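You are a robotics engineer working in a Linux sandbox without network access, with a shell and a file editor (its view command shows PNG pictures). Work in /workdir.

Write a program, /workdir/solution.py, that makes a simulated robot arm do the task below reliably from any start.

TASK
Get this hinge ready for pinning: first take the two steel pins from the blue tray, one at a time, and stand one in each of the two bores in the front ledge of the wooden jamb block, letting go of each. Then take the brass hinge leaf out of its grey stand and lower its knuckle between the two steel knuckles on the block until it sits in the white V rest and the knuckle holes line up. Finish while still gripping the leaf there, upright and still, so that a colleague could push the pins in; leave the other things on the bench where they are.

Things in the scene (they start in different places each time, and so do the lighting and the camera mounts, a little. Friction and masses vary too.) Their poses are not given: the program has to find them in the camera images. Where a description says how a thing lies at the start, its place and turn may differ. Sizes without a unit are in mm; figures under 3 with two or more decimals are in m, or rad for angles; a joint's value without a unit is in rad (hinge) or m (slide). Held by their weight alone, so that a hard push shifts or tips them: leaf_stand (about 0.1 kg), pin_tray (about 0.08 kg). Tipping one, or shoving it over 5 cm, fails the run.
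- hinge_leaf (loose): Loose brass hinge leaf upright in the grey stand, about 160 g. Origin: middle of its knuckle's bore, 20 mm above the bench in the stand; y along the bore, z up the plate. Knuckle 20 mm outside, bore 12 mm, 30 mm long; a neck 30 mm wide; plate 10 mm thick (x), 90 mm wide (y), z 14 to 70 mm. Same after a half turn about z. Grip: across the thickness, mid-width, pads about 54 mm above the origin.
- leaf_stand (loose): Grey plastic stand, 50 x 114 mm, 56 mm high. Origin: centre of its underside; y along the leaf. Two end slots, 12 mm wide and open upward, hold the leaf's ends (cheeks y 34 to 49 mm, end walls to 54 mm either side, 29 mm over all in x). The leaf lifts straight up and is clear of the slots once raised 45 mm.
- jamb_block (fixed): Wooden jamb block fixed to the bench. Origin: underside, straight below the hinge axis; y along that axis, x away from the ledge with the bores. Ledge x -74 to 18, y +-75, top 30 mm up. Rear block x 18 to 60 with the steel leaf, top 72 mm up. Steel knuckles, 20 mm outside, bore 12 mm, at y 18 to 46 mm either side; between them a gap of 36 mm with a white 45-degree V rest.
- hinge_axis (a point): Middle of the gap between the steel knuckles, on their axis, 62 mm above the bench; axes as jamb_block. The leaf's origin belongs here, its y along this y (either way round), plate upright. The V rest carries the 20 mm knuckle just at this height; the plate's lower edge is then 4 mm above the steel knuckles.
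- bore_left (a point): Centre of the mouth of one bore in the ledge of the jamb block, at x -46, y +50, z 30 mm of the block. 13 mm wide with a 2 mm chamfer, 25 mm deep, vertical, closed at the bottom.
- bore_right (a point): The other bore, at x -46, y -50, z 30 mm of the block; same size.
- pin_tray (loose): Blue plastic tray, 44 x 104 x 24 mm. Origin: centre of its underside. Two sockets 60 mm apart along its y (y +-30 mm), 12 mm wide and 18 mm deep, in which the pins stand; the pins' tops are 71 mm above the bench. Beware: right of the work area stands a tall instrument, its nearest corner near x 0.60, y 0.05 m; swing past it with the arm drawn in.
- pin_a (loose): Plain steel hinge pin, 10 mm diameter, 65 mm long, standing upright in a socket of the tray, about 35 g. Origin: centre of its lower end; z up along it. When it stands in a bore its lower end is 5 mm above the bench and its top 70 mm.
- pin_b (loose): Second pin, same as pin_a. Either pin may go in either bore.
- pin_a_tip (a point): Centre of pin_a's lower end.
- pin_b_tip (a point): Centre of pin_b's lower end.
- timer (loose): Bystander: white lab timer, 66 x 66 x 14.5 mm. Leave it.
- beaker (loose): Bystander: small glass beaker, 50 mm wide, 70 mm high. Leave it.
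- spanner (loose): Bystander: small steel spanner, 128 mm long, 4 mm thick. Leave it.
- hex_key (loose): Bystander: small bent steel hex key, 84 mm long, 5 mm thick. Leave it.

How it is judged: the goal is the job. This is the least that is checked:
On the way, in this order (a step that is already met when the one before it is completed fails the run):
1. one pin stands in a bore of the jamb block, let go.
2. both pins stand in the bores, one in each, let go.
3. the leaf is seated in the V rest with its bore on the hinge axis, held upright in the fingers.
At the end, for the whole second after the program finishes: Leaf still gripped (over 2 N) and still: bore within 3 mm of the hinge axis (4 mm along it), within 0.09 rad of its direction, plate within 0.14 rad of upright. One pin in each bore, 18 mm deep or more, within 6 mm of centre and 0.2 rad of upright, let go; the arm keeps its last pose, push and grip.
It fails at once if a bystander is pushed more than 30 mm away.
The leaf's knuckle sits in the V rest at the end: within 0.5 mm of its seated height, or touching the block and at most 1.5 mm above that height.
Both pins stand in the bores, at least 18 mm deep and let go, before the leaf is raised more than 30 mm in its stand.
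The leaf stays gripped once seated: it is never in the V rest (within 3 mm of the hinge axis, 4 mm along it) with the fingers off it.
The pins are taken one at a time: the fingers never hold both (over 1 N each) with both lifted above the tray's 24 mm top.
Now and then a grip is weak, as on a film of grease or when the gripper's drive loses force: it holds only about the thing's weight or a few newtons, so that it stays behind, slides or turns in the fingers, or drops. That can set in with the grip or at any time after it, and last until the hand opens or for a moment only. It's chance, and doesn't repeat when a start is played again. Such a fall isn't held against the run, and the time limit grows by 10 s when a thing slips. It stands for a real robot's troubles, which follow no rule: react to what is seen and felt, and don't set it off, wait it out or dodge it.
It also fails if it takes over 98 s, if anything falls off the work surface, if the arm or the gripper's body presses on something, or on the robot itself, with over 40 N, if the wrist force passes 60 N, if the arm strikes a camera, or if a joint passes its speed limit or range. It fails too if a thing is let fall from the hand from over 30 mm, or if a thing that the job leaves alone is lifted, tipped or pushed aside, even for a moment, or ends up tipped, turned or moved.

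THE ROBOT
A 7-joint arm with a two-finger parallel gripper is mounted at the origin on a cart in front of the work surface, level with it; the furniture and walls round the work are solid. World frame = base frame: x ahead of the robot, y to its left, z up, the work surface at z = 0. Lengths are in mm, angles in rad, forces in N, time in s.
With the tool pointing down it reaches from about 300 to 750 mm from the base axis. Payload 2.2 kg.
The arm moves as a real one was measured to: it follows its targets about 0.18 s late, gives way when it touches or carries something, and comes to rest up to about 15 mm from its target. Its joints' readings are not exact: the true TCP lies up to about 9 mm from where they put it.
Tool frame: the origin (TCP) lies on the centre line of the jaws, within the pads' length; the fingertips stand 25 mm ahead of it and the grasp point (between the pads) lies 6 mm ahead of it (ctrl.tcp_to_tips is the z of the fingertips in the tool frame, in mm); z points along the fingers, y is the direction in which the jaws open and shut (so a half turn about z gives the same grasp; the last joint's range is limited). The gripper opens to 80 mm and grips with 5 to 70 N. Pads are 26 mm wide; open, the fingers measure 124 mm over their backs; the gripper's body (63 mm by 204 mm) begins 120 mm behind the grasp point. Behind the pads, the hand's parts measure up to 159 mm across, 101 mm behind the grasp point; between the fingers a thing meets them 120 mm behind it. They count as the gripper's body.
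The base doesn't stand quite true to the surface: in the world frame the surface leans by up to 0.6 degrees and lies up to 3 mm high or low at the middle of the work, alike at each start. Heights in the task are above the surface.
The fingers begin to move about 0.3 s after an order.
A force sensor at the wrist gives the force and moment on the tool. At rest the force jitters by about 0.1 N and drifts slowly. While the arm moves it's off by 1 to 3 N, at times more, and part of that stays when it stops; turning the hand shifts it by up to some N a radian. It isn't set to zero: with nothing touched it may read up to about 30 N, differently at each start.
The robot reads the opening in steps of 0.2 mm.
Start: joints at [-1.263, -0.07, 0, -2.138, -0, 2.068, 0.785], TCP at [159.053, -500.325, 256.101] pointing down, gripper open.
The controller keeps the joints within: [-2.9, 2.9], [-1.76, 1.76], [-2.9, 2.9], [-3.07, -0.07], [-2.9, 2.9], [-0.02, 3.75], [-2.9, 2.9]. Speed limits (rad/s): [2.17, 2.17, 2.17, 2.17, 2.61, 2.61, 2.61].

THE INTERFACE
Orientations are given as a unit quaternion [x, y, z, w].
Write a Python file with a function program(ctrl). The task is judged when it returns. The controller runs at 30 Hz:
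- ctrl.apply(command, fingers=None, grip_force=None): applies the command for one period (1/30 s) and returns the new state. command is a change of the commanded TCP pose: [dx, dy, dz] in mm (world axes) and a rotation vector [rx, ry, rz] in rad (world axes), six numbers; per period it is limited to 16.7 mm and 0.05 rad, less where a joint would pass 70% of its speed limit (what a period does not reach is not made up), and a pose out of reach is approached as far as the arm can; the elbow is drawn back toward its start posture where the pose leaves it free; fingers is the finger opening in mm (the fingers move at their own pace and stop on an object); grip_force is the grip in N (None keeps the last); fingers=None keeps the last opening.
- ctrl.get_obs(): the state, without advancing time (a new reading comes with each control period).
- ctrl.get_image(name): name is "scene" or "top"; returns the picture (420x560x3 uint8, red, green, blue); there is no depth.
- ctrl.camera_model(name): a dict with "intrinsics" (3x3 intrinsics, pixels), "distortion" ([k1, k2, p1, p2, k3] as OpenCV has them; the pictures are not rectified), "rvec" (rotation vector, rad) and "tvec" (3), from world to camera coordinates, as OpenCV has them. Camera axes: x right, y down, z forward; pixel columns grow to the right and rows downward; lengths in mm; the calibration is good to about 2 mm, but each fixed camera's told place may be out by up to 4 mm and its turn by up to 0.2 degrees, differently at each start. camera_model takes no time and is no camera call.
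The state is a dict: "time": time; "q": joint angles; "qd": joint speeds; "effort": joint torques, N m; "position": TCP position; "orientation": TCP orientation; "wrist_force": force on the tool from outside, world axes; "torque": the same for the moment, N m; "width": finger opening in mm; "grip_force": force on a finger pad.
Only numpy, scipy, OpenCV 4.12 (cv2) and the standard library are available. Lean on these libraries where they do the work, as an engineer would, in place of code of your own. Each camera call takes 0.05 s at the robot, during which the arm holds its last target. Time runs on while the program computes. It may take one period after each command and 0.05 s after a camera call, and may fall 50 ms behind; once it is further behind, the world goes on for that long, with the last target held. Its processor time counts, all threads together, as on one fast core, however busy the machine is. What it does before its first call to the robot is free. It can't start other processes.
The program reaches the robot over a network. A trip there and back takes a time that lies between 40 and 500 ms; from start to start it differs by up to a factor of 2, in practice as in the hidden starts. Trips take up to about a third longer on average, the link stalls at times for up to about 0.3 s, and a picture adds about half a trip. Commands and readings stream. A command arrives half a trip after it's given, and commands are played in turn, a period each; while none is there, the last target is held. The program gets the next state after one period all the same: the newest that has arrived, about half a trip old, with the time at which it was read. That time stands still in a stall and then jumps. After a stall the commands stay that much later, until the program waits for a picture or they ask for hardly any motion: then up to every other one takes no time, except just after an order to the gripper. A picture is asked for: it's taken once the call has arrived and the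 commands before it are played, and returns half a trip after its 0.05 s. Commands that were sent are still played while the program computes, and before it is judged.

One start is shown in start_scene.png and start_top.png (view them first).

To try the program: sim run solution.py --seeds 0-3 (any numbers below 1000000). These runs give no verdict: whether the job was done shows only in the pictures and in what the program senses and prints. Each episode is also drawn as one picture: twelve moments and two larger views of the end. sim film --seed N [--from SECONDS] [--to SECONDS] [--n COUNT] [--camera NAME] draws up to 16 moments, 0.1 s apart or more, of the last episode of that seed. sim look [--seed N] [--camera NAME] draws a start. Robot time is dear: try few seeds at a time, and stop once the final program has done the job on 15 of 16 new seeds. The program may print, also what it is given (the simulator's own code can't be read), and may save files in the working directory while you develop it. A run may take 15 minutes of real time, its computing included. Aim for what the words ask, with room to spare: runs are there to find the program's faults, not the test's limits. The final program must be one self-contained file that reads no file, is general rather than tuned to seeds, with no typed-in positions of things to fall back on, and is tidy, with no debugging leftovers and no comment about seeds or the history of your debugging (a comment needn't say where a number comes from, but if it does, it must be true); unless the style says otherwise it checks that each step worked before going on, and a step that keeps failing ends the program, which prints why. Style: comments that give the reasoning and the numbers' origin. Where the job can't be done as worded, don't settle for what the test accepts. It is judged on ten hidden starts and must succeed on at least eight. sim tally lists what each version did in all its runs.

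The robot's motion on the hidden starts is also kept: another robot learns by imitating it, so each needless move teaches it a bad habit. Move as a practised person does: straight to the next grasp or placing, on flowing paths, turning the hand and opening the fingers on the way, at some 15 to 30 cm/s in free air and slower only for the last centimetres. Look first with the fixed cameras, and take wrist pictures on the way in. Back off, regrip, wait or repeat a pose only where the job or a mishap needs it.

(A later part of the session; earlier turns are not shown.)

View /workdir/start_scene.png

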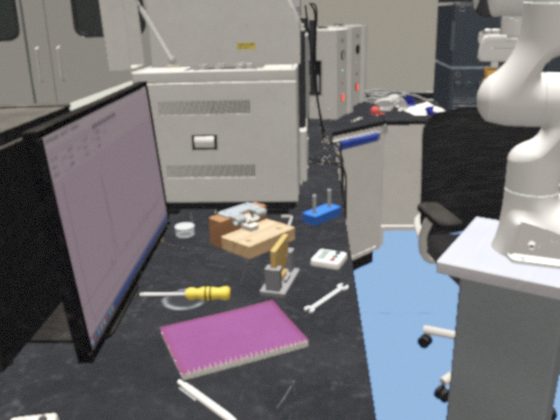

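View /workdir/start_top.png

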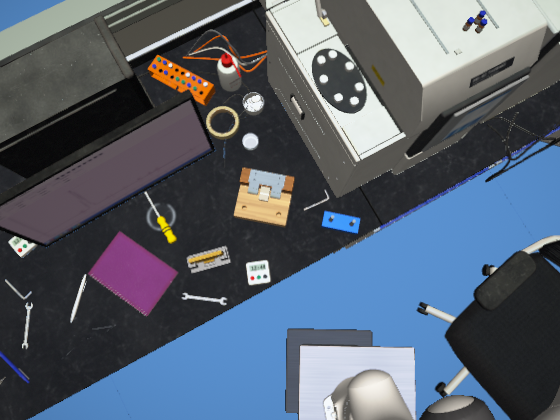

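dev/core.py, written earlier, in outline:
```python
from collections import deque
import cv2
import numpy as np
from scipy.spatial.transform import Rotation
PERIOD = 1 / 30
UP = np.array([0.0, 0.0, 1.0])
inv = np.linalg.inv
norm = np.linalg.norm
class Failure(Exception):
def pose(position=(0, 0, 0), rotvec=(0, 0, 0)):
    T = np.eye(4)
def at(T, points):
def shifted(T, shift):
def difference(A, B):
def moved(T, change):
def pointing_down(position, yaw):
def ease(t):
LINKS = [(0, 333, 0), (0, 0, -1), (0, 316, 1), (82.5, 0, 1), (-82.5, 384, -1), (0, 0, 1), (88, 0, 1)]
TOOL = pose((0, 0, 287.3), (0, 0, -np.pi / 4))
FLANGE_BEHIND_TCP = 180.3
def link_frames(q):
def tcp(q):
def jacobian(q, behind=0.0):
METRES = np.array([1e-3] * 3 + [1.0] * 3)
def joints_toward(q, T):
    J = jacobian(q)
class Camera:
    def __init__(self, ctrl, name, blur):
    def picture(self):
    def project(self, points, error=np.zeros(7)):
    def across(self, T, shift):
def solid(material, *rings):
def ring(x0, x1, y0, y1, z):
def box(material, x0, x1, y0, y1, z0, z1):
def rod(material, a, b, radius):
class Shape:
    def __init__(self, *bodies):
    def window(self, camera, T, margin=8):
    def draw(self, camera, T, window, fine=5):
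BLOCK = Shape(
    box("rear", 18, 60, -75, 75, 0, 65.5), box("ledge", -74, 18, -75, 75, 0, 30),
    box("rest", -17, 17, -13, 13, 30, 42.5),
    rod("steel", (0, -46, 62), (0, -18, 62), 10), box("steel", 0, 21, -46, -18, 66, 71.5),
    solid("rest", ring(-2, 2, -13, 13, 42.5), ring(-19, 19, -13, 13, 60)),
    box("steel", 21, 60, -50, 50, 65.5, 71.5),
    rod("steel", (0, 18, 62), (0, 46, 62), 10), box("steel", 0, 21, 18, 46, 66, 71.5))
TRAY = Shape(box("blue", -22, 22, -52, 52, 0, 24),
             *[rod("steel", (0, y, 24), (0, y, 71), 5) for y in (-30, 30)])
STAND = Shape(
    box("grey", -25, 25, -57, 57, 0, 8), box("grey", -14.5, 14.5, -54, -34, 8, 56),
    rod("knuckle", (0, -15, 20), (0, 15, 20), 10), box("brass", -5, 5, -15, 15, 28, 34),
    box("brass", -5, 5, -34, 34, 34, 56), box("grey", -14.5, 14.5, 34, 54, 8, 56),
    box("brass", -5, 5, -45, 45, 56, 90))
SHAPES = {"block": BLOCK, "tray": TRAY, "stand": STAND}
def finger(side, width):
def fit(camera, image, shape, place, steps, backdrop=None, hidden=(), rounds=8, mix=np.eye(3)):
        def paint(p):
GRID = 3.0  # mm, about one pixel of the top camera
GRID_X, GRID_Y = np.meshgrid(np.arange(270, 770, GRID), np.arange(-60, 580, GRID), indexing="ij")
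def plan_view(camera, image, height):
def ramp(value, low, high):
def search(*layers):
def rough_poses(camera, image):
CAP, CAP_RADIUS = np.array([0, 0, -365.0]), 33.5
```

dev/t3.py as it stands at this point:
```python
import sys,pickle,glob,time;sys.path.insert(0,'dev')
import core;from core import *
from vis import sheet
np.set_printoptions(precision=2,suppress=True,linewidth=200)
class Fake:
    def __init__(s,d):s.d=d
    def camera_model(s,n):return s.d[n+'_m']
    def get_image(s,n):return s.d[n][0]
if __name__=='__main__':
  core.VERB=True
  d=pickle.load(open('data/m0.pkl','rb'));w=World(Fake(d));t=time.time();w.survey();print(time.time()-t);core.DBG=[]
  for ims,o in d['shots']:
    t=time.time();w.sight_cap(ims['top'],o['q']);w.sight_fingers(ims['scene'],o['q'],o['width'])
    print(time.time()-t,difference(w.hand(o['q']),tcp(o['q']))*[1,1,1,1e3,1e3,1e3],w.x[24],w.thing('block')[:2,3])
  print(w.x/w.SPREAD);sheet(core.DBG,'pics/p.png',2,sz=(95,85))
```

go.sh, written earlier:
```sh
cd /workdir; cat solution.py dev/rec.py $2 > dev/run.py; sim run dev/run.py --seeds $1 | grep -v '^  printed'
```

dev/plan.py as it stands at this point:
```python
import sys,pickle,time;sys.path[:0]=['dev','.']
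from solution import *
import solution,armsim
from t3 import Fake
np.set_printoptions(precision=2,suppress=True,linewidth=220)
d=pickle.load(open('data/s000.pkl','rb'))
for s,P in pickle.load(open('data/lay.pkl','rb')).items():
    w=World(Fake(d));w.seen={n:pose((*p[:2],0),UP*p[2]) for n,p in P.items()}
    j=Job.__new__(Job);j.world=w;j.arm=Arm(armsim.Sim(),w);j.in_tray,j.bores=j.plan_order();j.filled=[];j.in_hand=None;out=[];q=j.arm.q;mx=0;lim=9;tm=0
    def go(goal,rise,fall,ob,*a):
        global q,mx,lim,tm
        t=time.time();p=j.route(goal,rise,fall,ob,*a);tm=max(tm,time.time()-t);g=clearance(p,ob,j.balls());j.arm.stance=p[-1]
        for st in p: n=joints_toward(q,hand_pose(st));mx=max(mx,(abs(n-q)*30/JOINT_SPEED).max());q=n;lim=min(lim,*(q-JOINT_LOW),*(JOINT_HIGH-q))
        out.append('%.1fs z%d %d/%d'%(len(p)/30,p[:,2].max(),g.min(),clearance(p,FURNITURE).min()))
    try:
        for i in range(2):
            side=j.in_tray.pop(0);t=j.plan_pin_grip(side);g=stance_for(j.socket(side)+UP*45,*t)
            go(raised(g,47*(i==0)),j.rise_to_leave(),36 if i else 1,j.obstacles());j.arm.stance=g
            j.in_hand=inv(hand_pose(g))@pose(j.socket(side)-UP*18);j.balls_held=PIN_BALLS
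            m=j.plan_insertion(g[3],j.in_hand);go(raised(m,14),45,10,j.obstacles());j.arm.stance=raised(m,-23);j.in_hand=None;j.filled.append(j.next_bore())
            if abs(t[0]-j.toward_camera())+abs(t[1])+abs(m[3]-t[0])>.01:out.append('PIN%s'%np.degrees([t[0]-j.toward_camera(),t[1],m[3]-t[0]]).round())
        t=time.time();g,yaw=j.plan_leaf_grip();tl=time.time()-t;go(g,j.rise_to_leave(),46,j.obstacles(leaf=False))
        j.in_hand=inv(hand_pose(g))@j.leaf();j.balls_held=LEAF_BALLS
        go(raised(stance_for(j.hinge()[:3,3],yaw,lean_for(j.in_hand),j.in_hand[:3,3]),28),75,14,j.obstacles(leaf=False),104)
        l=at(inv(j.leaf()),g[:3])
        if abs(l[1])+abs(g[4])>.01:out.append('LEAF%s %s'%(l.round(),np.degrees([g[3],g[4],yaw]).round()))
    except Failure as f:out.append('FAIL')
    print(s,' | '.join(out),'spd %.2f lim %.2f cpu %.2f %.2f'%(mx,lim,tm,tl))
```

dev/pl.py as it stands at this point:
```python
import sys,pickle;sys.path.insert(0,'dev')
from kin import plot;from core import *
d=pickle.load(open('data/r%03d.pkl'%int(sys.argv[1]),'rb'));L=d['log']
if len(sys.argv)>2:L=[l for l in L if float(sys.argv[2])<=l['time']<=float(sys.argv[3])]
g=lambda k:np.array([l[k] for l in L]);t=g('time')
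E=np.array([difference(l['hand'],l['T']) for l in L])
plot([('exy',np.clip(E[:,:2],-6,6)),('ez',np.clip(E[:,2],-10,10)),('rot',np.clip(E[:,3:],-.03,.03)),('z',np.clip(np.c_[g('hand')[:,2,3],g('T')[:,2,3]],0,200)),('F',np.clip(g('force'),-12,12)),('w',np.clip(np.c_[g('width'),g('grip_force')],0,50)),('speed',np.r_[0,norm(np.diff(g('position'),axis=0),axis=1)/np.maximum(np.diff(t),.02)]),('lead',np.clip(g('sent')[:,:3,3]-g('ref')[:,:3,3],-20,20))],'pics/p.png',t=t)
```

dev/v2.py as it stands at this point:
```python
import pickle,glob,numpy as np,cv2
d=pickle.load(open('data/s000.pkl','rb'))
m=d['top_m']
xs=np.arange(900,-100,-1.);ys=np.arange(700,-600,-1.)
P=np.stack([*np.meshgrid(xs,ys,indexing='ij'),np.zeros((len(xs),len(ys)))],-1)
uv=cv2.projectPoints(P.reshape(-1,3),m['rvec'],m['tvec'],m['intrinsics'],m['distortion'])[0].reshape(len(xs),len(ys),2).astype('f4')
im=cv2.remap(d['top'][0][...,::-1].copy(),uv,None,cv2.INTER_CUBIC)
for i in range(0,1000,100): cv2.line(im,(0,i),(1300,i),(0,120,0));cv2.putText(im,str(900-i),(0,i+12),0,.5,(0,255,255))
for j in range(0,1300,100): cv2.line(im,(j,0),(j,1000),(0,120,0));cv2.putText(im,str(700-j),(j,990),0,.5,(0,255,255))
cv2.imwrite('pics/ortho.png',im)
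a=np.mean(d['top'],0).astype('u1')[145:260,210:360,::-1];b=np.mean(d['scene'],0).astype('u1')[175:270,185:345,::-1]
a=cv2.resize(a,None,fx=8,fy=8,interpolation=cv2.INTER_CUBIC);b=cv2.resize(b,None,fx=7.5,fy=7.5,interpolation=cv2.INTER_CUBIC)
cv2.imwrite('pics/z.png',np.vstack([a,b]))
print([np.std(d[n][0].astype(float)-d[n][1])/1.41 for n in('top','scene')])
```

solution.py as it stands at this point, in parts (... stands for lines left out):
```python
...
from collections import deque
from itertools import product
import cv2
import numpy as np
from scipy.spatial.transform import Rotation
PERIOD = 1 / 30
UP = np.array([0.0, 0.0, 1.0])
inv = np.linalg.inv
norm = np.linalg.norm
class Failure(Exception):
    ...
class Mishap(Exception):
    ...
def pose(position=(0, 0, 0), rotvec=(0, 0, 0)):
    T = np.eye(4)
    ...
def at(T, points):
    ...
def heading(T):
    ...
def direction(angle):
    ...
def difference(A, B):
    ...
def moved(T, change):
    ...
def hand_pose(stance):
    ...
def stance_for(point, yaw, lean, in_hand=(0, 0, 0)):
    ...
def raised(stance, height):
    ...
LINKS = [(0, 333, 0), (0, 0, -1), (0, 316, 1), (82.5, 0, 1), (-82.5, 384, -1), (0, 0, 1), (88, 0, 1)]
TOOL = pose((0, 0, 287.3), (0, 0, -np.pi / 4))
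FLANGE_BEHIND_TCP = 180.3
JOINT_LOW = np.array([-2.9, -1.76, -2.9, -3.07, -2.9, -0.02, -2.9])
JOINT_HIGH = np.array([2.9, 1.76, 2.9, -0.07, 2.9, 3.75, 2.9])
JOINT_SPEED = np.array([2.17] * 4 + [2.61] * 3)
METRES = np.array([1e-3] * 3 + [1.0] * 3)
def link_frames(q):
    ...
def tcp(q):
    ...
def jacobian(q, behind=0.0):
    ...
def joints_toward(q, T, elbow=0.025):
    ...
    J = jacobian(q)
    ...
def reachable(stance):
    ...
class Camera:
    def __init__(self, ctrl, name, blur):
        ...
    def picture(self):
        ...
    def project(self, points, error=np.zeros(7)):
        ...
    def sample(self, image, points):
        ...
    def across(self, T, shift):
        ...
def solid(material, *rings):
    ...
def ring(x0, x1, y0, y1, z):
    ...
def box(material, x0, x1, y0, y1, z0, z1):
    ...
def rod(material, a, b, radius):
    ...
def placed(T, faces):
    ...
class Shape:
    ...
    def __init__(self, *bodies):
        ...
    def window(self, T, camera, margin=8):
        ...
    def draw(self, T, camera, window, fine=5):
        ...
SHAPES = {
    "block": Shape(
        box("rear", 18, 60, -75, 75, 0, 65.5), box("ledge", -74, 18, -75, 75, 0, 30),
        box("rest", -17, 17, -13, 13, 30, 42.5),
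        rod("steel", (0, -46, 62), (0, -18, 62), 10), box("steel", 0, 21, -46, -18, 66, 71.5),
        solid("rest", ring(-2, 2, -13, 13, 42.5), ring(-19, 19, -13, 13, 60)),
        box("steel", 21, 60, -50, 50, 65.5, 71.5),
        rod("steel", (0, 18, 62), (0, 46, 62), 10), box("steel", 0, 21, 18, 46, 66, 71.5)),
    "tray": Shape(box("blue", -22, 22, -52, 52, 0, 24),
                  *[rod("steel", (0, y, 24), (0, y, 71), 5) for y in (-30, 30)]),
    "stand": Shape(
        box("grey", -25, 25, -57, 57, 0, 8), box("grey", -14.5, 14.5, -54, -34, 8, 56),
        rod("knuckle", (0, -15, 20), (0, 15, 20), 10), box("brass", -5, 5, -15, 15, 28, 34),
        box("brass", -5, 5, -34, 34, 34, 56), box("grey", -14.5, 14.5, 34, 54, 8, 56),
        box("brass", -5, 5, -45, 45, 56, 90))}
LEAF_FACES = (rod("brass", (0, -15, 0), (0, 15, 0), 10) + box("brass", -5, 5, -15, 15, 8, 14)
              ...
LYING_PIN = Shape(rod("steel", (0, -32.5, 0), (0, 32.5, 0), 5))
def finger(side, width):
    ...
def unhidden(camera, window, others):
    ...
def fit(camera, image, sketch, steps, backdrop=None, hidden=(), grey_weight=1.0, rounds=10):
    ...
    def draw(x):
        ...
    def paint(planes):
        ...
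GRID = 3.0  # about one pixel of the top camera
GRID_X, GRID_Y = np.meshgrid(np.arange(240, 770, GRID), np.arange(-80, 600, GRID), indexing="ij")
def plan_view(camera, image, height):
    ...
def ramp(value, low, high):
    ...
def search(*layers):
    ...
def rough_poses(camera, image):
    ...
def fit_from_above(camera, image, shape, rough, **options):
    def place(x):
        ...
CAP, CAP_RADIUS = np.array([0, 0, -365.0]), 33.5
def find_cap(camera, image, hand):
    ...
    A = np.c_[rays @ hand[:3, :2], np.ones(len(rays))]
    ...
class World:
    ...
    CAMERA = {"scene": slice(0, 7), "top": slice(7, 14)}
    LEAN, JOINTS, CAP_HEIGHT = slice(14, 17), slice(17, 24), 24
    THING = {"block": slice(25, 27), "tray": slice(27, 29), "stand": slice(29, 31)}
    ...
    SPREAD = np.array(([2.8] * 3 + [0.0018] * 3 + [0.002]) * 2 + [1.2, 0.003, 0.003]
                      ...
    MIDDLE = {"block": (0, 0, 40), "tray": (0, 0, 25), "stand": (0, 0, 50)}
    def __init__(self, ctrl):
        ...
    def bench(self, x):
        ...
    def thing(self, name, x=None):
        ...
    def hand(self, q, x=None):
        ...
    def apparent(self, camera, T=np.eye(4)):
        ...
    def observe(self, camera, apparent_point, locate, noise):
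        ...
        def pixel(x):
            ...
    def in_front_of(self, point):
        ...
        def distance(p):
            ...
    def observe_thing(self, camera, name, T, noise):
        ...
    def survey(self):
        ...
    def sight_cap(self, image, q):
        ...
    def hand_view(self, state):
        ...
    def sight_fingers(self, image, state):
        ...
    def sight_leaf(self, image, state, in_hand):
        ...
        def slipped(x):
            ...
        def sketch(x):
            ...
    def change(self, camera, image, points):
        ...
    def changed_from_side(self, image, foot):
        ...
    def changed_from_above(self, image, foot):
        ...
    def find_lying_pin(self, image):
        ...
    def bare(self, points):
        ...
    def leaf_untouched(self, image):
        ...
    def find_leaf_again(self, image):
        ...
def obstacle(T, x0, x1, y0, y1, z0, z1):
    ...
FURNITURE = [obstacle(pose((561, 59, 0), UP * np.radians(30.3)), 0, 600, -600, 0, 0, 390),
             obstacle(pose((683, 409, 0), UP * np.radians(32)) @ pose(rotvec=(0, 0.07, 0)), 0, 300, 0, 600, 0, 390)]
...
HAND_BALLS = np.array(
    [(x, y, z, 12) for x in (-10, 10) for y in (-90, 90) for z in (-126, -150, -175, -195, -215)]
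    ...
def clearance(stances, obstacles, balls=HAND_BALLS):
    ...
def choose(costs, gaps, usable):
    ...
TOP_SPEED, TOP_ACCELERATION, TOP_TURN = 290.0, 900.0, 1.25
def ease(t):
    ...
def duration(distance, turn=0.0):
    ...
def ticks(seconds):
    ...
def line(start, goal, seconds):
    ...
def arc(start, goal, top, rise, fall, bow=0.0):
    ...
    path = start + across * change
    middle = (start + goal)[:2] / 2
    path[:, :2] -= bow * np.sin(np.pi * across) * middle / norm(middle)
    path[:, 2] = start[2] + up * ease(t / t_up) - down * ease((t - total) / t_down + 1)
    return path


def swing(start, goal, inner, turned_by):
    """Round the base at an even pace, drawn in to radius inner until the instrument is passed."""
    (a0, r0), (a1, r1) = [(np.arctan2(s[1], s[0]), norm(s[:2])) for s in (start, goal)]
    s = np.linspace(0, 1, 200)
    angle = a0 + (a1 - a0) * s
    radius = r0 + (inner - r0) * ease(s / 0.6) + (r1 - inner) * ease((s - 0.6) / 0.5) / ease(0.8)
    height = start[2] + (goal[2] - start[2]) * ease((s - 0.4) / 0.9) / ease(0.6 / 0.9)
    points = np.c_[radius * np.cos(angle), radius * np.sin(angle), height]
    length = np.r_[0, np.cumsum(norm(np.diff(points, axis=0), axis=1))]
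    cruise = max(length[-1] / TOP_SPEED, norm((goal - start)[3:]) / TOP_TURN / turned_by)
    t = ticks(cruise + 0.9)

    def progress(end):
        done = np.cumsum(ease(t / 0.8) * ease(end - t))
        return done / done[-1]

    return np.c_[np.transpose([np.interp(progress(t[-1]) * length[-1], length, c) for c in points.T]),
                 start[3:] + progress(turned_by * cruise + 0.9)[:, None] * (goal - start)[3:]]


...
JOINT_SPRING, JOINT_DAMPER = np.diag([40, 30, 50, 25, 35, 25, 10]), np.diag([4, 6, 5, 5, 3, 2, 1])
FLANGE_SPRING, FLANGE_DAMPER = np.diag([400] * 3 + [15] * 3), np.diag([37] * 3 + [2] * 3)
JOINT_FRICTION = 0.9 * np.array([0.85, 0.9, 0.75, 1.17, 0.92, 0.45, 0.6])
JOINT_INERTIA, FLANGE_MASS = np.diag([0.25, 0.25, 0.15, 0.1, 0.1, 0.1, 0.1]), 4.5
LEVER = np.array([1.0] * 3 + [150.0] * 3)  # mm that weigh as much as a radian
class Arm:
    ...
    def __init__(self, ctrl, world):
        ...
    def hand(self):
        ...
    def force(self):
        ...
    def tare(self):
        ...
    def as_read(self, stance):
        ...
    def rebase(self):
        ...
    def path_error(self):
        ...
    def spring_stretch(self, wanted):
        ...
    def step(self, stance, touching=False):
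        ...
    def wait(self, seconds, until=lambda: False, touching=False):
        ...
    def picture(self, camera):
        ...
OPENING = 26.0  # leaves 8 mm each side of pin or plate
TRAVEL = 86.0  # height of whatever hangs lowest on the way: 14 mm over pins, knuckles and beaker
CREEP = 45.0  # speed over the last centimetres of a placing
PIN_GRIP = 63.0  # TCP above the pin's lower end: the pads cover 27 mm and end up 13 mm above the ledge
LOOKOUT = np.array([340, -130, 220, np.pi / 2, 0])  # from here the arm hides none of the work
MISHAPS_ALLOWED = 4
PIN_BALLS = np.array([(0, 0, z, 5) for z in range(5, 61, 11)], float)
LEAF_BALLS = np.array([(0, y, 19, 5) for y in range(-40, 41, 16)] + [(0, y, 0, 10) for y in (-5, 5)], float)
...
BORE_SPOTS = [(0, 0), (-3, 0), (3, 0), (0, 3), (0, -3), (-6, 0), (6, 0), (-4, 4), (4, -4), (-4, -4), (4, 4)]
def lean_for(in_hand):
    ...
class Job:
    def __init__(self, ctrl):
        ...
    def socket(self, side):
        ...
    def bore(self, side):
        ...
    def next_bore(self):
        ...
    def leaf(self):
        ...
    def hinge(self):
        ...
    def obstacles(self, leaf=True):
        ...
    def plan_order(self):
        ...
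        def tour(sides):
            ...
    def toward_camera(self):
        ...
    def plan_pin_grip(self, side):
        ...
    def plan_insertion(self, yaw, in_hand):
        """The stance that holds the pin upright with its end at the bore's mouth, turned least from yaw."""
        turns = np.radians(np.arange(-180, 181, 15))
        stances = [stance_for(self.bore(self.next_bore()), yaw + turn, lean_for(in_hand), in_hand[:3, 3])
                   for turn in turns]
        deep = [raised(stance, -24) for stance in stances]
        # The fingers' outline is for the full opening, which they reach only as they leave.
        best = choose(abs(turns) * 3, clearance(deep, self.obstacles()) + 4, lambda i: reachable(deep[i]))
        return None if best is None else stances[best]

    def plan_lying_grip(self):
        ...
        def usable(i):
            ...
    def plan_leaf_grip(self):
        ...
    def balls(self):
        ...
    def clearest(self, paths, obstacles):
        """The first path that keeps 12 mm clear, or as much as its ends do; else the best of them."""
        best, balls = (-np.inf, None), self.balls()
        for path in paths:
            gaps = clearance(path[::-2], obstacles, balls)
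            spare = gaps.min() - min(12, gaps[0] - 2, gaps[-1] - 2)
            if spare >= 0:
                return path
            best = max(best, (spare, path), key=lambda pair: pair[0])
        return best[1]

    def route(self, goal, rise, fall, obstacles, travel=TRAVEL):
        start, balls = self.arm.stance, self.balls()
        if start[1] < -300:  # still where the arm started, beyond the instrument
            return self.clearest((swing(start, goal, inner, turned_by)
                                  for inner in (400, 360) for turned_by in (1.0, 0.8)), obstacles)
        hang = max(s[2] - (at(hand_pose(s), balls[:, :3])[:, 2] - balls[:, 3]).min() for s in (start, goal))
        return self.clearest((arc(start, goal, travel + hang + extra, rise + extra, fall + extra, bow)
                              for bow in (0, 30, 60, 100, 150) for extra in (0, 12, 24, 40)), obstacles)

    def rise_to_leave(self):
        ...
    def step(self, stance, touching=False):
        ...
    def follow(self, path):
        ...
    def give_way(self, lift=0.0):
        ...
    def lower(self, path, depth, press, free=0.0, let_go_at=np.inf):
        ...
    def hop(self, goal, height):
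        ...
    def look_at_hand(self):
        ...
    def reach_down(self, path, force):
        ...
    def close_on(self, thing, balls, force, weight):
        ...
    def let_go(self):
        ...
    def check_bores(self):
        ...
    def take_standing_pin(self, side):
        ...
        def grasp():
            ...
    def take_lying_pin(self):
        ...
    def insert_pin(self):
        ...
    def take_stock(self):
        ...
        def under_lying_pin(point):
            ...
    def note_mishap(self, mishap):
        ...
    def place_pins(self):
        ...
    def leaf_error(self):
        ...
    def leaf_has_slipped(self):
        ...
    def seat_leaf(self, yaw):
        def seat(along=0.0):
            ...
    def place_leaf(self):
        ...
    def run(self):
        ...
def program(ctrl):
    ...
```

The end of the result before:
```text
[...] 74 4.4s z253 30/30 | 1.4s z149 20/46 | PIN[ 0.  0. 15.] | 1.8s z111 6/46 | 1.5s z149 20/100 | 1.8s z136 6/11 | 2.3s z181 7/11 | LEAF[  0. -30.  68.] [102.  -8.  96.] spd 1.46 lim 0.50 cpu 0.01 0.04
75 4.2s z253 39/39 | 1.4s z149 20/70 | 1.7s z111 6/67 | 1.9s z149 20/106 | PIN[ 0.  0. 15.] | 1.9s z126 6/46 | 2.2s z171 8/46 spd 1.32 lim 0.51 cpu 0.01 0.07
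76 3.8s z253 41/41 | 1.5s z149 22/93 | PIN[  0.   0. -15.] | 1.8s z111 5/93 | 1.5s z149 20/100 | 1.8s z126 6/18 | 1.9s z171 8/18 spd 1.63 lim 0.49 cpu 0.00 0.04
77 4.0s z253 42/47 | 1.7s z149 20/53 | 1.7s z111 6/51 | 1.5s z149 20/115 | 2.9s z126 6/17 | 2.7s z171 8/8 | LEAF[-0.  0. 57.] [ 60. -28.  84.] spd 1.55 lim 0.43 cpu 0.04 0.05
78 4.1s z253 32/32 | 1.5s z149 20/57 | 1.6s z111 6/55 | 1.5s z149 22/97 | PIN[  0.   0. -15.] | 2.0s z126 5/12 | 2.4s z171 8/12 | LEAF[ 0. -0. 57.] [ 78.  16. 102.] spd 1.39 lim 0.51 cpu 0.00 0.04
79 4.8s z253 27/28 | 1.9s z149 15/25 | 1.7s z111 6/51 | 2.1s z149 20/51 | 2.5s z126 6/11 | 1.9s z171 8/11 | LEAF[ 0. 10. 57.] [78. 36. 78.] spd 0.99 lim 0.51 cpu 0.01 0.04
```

```bash
cd /workdir; python3 - <<'E'
s=open('solution.py').read()
def rep(a,b):
    global s
    assert s.count(a)==1,a
    s=s.replace(a,b)
rep('''def swing(start, goal, inner, turned_by):
    """Round the base at an even pace, drawn in to radius inner until the instrument is passed."""
''','''def swing(start, goal, inner, late):
    """Round the base at an even pace, drawn in to radius inner until the instrument is passed.

    The greater late is, the more of the swing is done before the arm reaches out.
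    """
''')
rep('''    angle = a0 + (a1 - a0) * s
    radius = r0 + (inner - r0) * ease(s / 0.6) +''','''    swung = 1 - (1 - s) ** late
    angle = a0 + (a1 - a0) * swung
    radius = r0 + (inner - r0) * ease(swung / 0.6) +''')
rep('''    cruise = max(length[-1] / TOP_SPEED, norm((goal - start)[3:]) / TOP_TURN / turned_by)
    t = ticks(cruise + 0.9)

    def progress(end):
        done = np.cumsum(ease(t / 0.8) * ease(end - t))
        return done / done[-1]

    return np.c_[np.transpose([np.interp(progress(t[-1]) * length[-1], length, c) for c in points.T]),
                 start[3:] + progress(turned_by * cruise + 0.9)[:, None] * (goal - start)[3:]]
''','''    t = ticks(max(length[-1] / TOP_SPEED, norm((goal - start)[3:]) / TOP_TURN) + 0.9)
    progress = np.cumsum(ease(t / 0.8) * ease(t[-1] - t))  # 0.8 s to get going, 1 s to stop
    progress /= progress[-1]
    return np.c_[np.transpose([np.interp(progress * length[-1], length, c) for c in points.T]),
                 start[3:] + progress[:, None] * (goal - start)[3:]]
''')
rep('''swing(start, goal, inner, turned_by)
                                  for inner in (400, 360) for turned_by in (1.0, 0.8))''','''swing(start, goal, inner, late)
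                                  for inner in (400, 360) for late in (1, 1.4, 2, 3))''')
rep('''        # The fingers' outline is for the full opening, which they reach only as they leave.
        best = choose(abs(turns) * 3, clearance(deep, self.obstacles()) + 4, lambda i: reachable(deep[i]))
''','''        # The bore guides the hand, so the knuckles beside it need little margin.
        gaps = clearance(deep, self.obstacles())
        gaps = np.minimum(np.where(gaps > 1, gaps + 8, gaps), clearance(deep, FURNITURE))
        best = choose(abs(turns) * 3, gaps, lambda i: reachable(deep[i]))
''')
rep('''        return best[1]

    def route''','''        if best[0] < -9:
            raise Failure("there is no clear path for the hand")
        return best[1]

    def route''')
open('solution.py','w').write(s)
s=open('dev/plan.py').read()
rep("        for st in p: n=","        for _ in range(4):q=joints_toward(q,hand_pose(p[0]),0)\n        for st in p: n=")
open('dev/plan.py','w').write(s)
E
OMP_NUM_THREADS=1 python3 dev/plan.py > /tmp/pl; grep -E 'PIN|LEAF|FAIL|z253 (-|[0-9]/)' /tmp/pl; grep -o 'spd....' /tmp/pl | sort | uniq -c; bash dev/go.sh 0-1
```

```text
3 4.2s z253 12/12 | 1.4s z149 20/31 | 1.5s z111 6/29 | 1.6s z149 20/88 | 3.1s z137 6/7 | 3.8s z182 8/9 | LEAF[  0. -30.  69.] [ 75. -20.  92.] spd 0.44 lim 0.43 cpu 0.06 0.04
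6 3.7s z253 8/8 | 1.6s z149 10/10 | 1.6s z111 6/21 | 1.9s z149 15/21 | 2.1s z126 6/124 | 2.1s z171 8/116 spd 0.57 lim 0.50 cpu 0.02 0.04
9 3.7s z253 38/38 | 1.6s z149 20/99 | 1.6s z111 5/117 | 1.6s z149 20/113 | 1.8s z126 6/11 | 1.9s z171 8/11 | LEAF[ 0.  0. 57.] [ 96. -16.  97.] spd 0.38 lim 0.45 cpu 0.00 0.04
11 4.0s z253 40/43 | 1.6s z149 18/18 | PIN[ 0.  0. 30.] | 1.6s z111 5/15 | 1.4s z149 20/91 | 3.7s z137 6/7 | 4.0s z206 7/7 | LEAF[  0. -30.  69.] [ 63. -20.  82.] spd 0.55 lim 0.41 cpu 0.06 0.04
16 3.9s z253 20/20 | 1.8s z149 20/20 | PIN[ 0.  0. 30.] | 1.8s z111 5/17 | 1.6s z149 20/84 | 1.9s z126 6/24 | 2.1s z171 8/24 spd 0.56 lim 0.50 cpu 0.00 0.04
18 4.3s z253 16/16 | 1.8s z149 14/14 | PIN[45.  0.  0.] | 2.0s z112 5/29 | 2.0s z149 16/29 | PIN[ 0. 12.  0.] | 1.8s z126 3/107 | 2.1s z171 8/68 spd 0.54 lim 0.50 cpu 0.00 0.04
21 3.7s z253 8/8 | 2.2s z149 10/10 | PIN[ 0. 12.  0.] | 2.0s z112 3/34 | 2.4s z149 18/34 | PIN[ 0. 12.  0.] | 2.1s z126 3/58 | 2.1s z171 8/104 spd 0.46 lim 0.52 cpu 0.01 0.04
27 4.5s z253 18/18 | 1.4s z149 21/48 | 1.8s z111 6/10 | 2.3s z149 10/10 | PIN[15.  0.  0.] | 2.3s z126 6/86 | 1.7s z171 8/86 spd 0.54 lim 0.51 cpu 0.01 0.07
29 4.3s z253 41/62 | 1.4s z149 20/21 | PIN[  0.   0. -15.] | 1.7s z111 5/16 | 1.8s z149 20/53 | 2.2s z126 6/65 | 2.6s z171 8/64 spd 0.52 lim 0.49 cpu 0.01 0.04
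32 3.7s z253 33/33 | 1.6s z149 20/38 | 1.7s z111 6/88 | 1.9s z149 19/19 | PIN[ 0.  0. 30.] | 2.5s z126 5/12 | 1.9s z171 8/18 spd 0.51 lim 0.51 cpu 0.01 0.04
33 4.7s z253 29/36 | 1.9s z149 15/34 | 1.7s z111 6/76 | 2.1s z149 15/76 | 2.5s z126 6/11 | 2.3s z171 8/9 | LEAF[ 0.  0. 57.] [ 72. -28.  84.] spd 0.43 lim 0.47 cpu 0.02 0.03
34 3.7s z253 37/37 | 1.7s z149 20/73 | 1.8s z111 5/73 | 1.7s z149 20/62 | 1.8s z126 6/12 | 1.9s z171 8/12 | LEAF[ 0.  0. 57.] [96. -4. 96.] spd 0.50 lim 0.48 cpu 0.00 0.04
49 4.6s z253 30/30 | 1.8s z149 20/27 | 1.8s z111 6/47 | 2.0s z149 14/47 | 2.1s z126 5/10 | 2.0s z171 8/10 | LEAF[ 0. 20. 57.] [90. 28. 96.] spd 0.63 lim 0.51 cpu 0.02 0.05
51 3.7s z253 21/21 | 2.1s z149 20/60 | 2.1s z111 6/96 | 2.3s z149 15/15 | PIN[  0.   0. -15.] | 1.7s z126 5/13 | 1.8s z171 8/82 spd 0.49 lim 0.49 cpu 0.00 0.04
52 4.1s z253 27/27 | 1.5s z149 22/29 | 1.6s z111 6/26 | 1.5s z149 20/101 | 2.9s z126 6/11 | 3.0s z171 8/11 | LEAF[-0.  0. 57.] [ 60. -24.  78.] spd 0.52 lim 0.42 cpu 0.03 0.04
70 4.2s z253 41/59 | 1.4s z148 20/94 | 1.7s z111 6/74 | 2.0s z149 16/40 | 2.8s z136 5/15 | 3.5s z181 7/13 | LEAF[ -0. -30.  68.] [ 60.  -8. 102.] spd 0.49 lim 0.41 cpu 0.04 0.06
74 3.7s z253 44/44 | 1.4s z149 20/51 | 1.8s z111 5/51 | 1.5s z149 20/100 | 1.8s z136 6/11 | 2.3s z181 7/11 | LEAF[  0. -30.  68.] [102.  -8.  96.] spd 0.42 lim 0.50 cpu 0.01 0.05
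77 4.0s z253 42/47 | 1.7s z149 20/53 | 1.7s z111 6/51 | 1.5s z149 20/115 | 2.9s z126 6/17 | 2.7s z171 8/8 | LEAF[-0.  0. 57.] [ 60. -28.  84.] spd 0.51 lim 0.43 cpu 0.04 0.04
78 4.1s z253 32/32 | 1.5s z149 20/57 | 1.6s z111 6/55 | 1.5s z149 20/94 | 2.2s z126 5/12 | 2.4s z171 8/12 | LEAF[ 0. -0. 57.] [ 78.  16. 102.] spd 0.46 lim 0.51 cpu 0.00 0.03
79 4.8s z253 27/28 | 1.9s z149 15/25 | 1.7s z111 6/51 | 2.1s z149 20/51 | 2.5s z126 6/11 | 1.9s z171 8/11 | LEAF[ 0. 10. 57.] [78. 36. 78.] spd 0.60 lim 0.51 cpu 0.00 0.04
      1 spd 0.3
     29 spd 0.4
     46 spd 0.5
      4 spd 0.6
seed 0: ran (22.76 s, 0.66 s of it while the program computed)
  peaks (forces smoothed over 0.04 s; joint_speed as a share of its limit): {'wrist_N': 5.49, 'joint_speed': 0.49}
    5.2 look True [ 0.68 -0.27  0.56]
    7.0 closed [-0.15 -0.27 61.81] [497.99 350.52  69.     2.25   0.  ] 6.840000000000001
    9.6 lower short 1.2 xy [ 0.05 -0.3 ] F [ 0.17 -0.04 -0.57] maxF 0.9
    11.5 side None
    12.0 closed [-0.07 -0.22 61.19] [521.44 405.75  69.     2.25   0.  ] 6.840000000000001
    14.9 lower short 1.0 xy [ 0.23 -0.71] F [ 0.1  -0.72 -0.88] maxF 0.6
    17.7 closed [ 0.32 -0.86 54.32] [461.22 123.33  77.     1.5    0.  ] 7.866
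    21.1 lower short 5.7 xy [ 1.61 -0.37] F [-1.61 -0.04  7.4 ] maxF 7.4
    21.1 sight_leaf [ 2.11  0.72 -3.3 ] 7.3
    21.1 leaf_error [ 2.07 -0.2  -0.34] 0.004
    Done: both pins stand in their bores and the leaf is held in the V rest.
    data/r004.pkl low-grip samples 2
seed 1: ran (29.45 s, 1.12 s of it while the program computed)
  peaks (forces smoothed over 0.04 s; joint_speed as a share of its limit): {'wrist_N': 6.5, 'joint_speed': 0.57}
    5.3 look True [-0.08  0.75 -0.22]
    7.1 closed [-0.05 -0.27 61.71] [469.25 361.78  69.     2.24   0.  ] 7.182
    9.9 lower short 1.0 xy [ 0.02 -0.34] F [-0.22 -0.11 -0.33] maxF 0.7
    11.9 side None
    12.4 closed [-0.54 -0.1  61.04] [476.89 421.29  69.     2.23   0.  ] 6.840000000000001
    15.6 lower short 1.3 xy [ 0.04 -0.7 ] F [-0.44  0.02 -0.65] maxF 0.7
    18.2 closed [ 0.33 -0.6  54.29] [480.11 213.08  77.     1.68   0.  ] 7.866
    21.6 lower short 1.1 xy [ 1.67 -1.01] F [-0.72 -0.14  4.38] maxF 4.4
    21.6 sight_leaf [ 5.52  6.35 -7.15] 9.0
    21.6 leaf_error [ 1.67  3.88 -0.59] 0.076
    23.5 lower short 24.6 xy [0.32 2.17] F [-0.94 -0.61  6.87] maxF 7.1
    23.5 sight_leaf [-1.05 -0.49 -0.78] 9.8
    23.5 leaf_error [ 0.96  2.5  18.57] -0.009
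    25.3 lower short 24.7 xy [0.69 1.78] F [-0.96 -0.53  7.05] maxF 7.2
    25.3 sight_leaf [-2.83 -0.19 -0.94] 9.6
    25.3 leaf_error [ 1.27 -2.06 18.71] -0.006
    27.7 lower short 4.7 xy [1.05 0.76] F [-1.68 -0.36  7.71] maxF 7.8
    27.7 sight_leaf [-1.05  1.23 -2.76] 8.9
    27.7 leaf_error [ 1.38  4.37 -1.35] 0.003
    Done: both pins stand in their bores and the leaf is held in the V rest.
    data/r005.pkl low-grip samples 3
seed 0 drawn, picture: /workdir/pics/film_26_0.png
seed 1 drawn, picture: /workdir/pics/film_26_1.png
2 run
```

```bash
cd /workdir; sed -i "s/from core import \*/sys.path.insert(0,'.');from solution import */" dev/pl.py; python3 dev/pl.py 5; cat > dev/lf.py <<'E'
import sys,pickle;sys.path[:0]=['dev','.']
from t3 import Fake
from solution import *
import solution
np.set_printoptions(precision=2,suppress=True,linewidth=220)
I=[]
for r in sys.argv[1:]:
    d=pickle.load(open('data/r%03d.pkl'%int(r),'rb'));w=World(Fake(d));w.survey()
    for im,st,ih,x in d.get('leaf',[]):
        w.x=x;last={};f0=solution.fit
        def f(cam,image,sk,*a,**k):
            out=f0(cam,image,sk,*a,**k);last.update(sk=sk,x=out[0]);return out
        solution.fit=f;seen,m=w.sight_leaf(im,st,ih);solution.fit=f0
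        print(r,last['x'],difference(inv(ih)@seen,np.eye(4))[1:4]*[1,1,100],round(m,1))
        sh,T=last['sk'](last['x']);c=(w.scene.project(at(T,(0,0,0)))[0]-(28,45)).astype(int);Z=7
        a=cv2.resize(im[c[1]:c[1]+85,c[0]:c[0]+56,::-1],None,fx=Z,fy=Z,interpolation=cv2.INTER_CUBIC);b=a.copy()
        P=((w.scene.project(at(T,sh.points))-c+.5)*Z).astype('i4');fa=((at(inv(T),w.scene.centre)-sh.anchors)*sh.normals).sum(1)>0
        for i in np.flatnonzero(fa):cv2.polylines(b,[P[sh.spans[i]]],True,(255,0,0))
        I.append(np.vstack([a,b]))
cv2.imwrite('pics/z.png',np.hstack(I[:5]))
E
python3 dev/lf.py 4 5
```

View /workdir/pics/p.png

View /workdir/pics/z.png

```text
4 [ 0.59  0.05  3.76  0.69 -0.03] [ 2.11  0.72 -3.3 ] 7.3
5 [ 0.63 -1.46  9.09  6.23 -0.07] [ 5.52  6.35 -7.15] 9.0
5 [ 0.74 -0.92 -0.66 -0.49 -0.01] [-1.05 -0.49 -0.78] 9.8
5 [ 0.72 -0.78 -2.36 -0.19 -0.01] [-2.83 -0.19 -0.94] 9.6
5 [ 0.56 -0.64  0.33  1.21 -0.03] [-1.05  1.23 -2.76] 8.9
```

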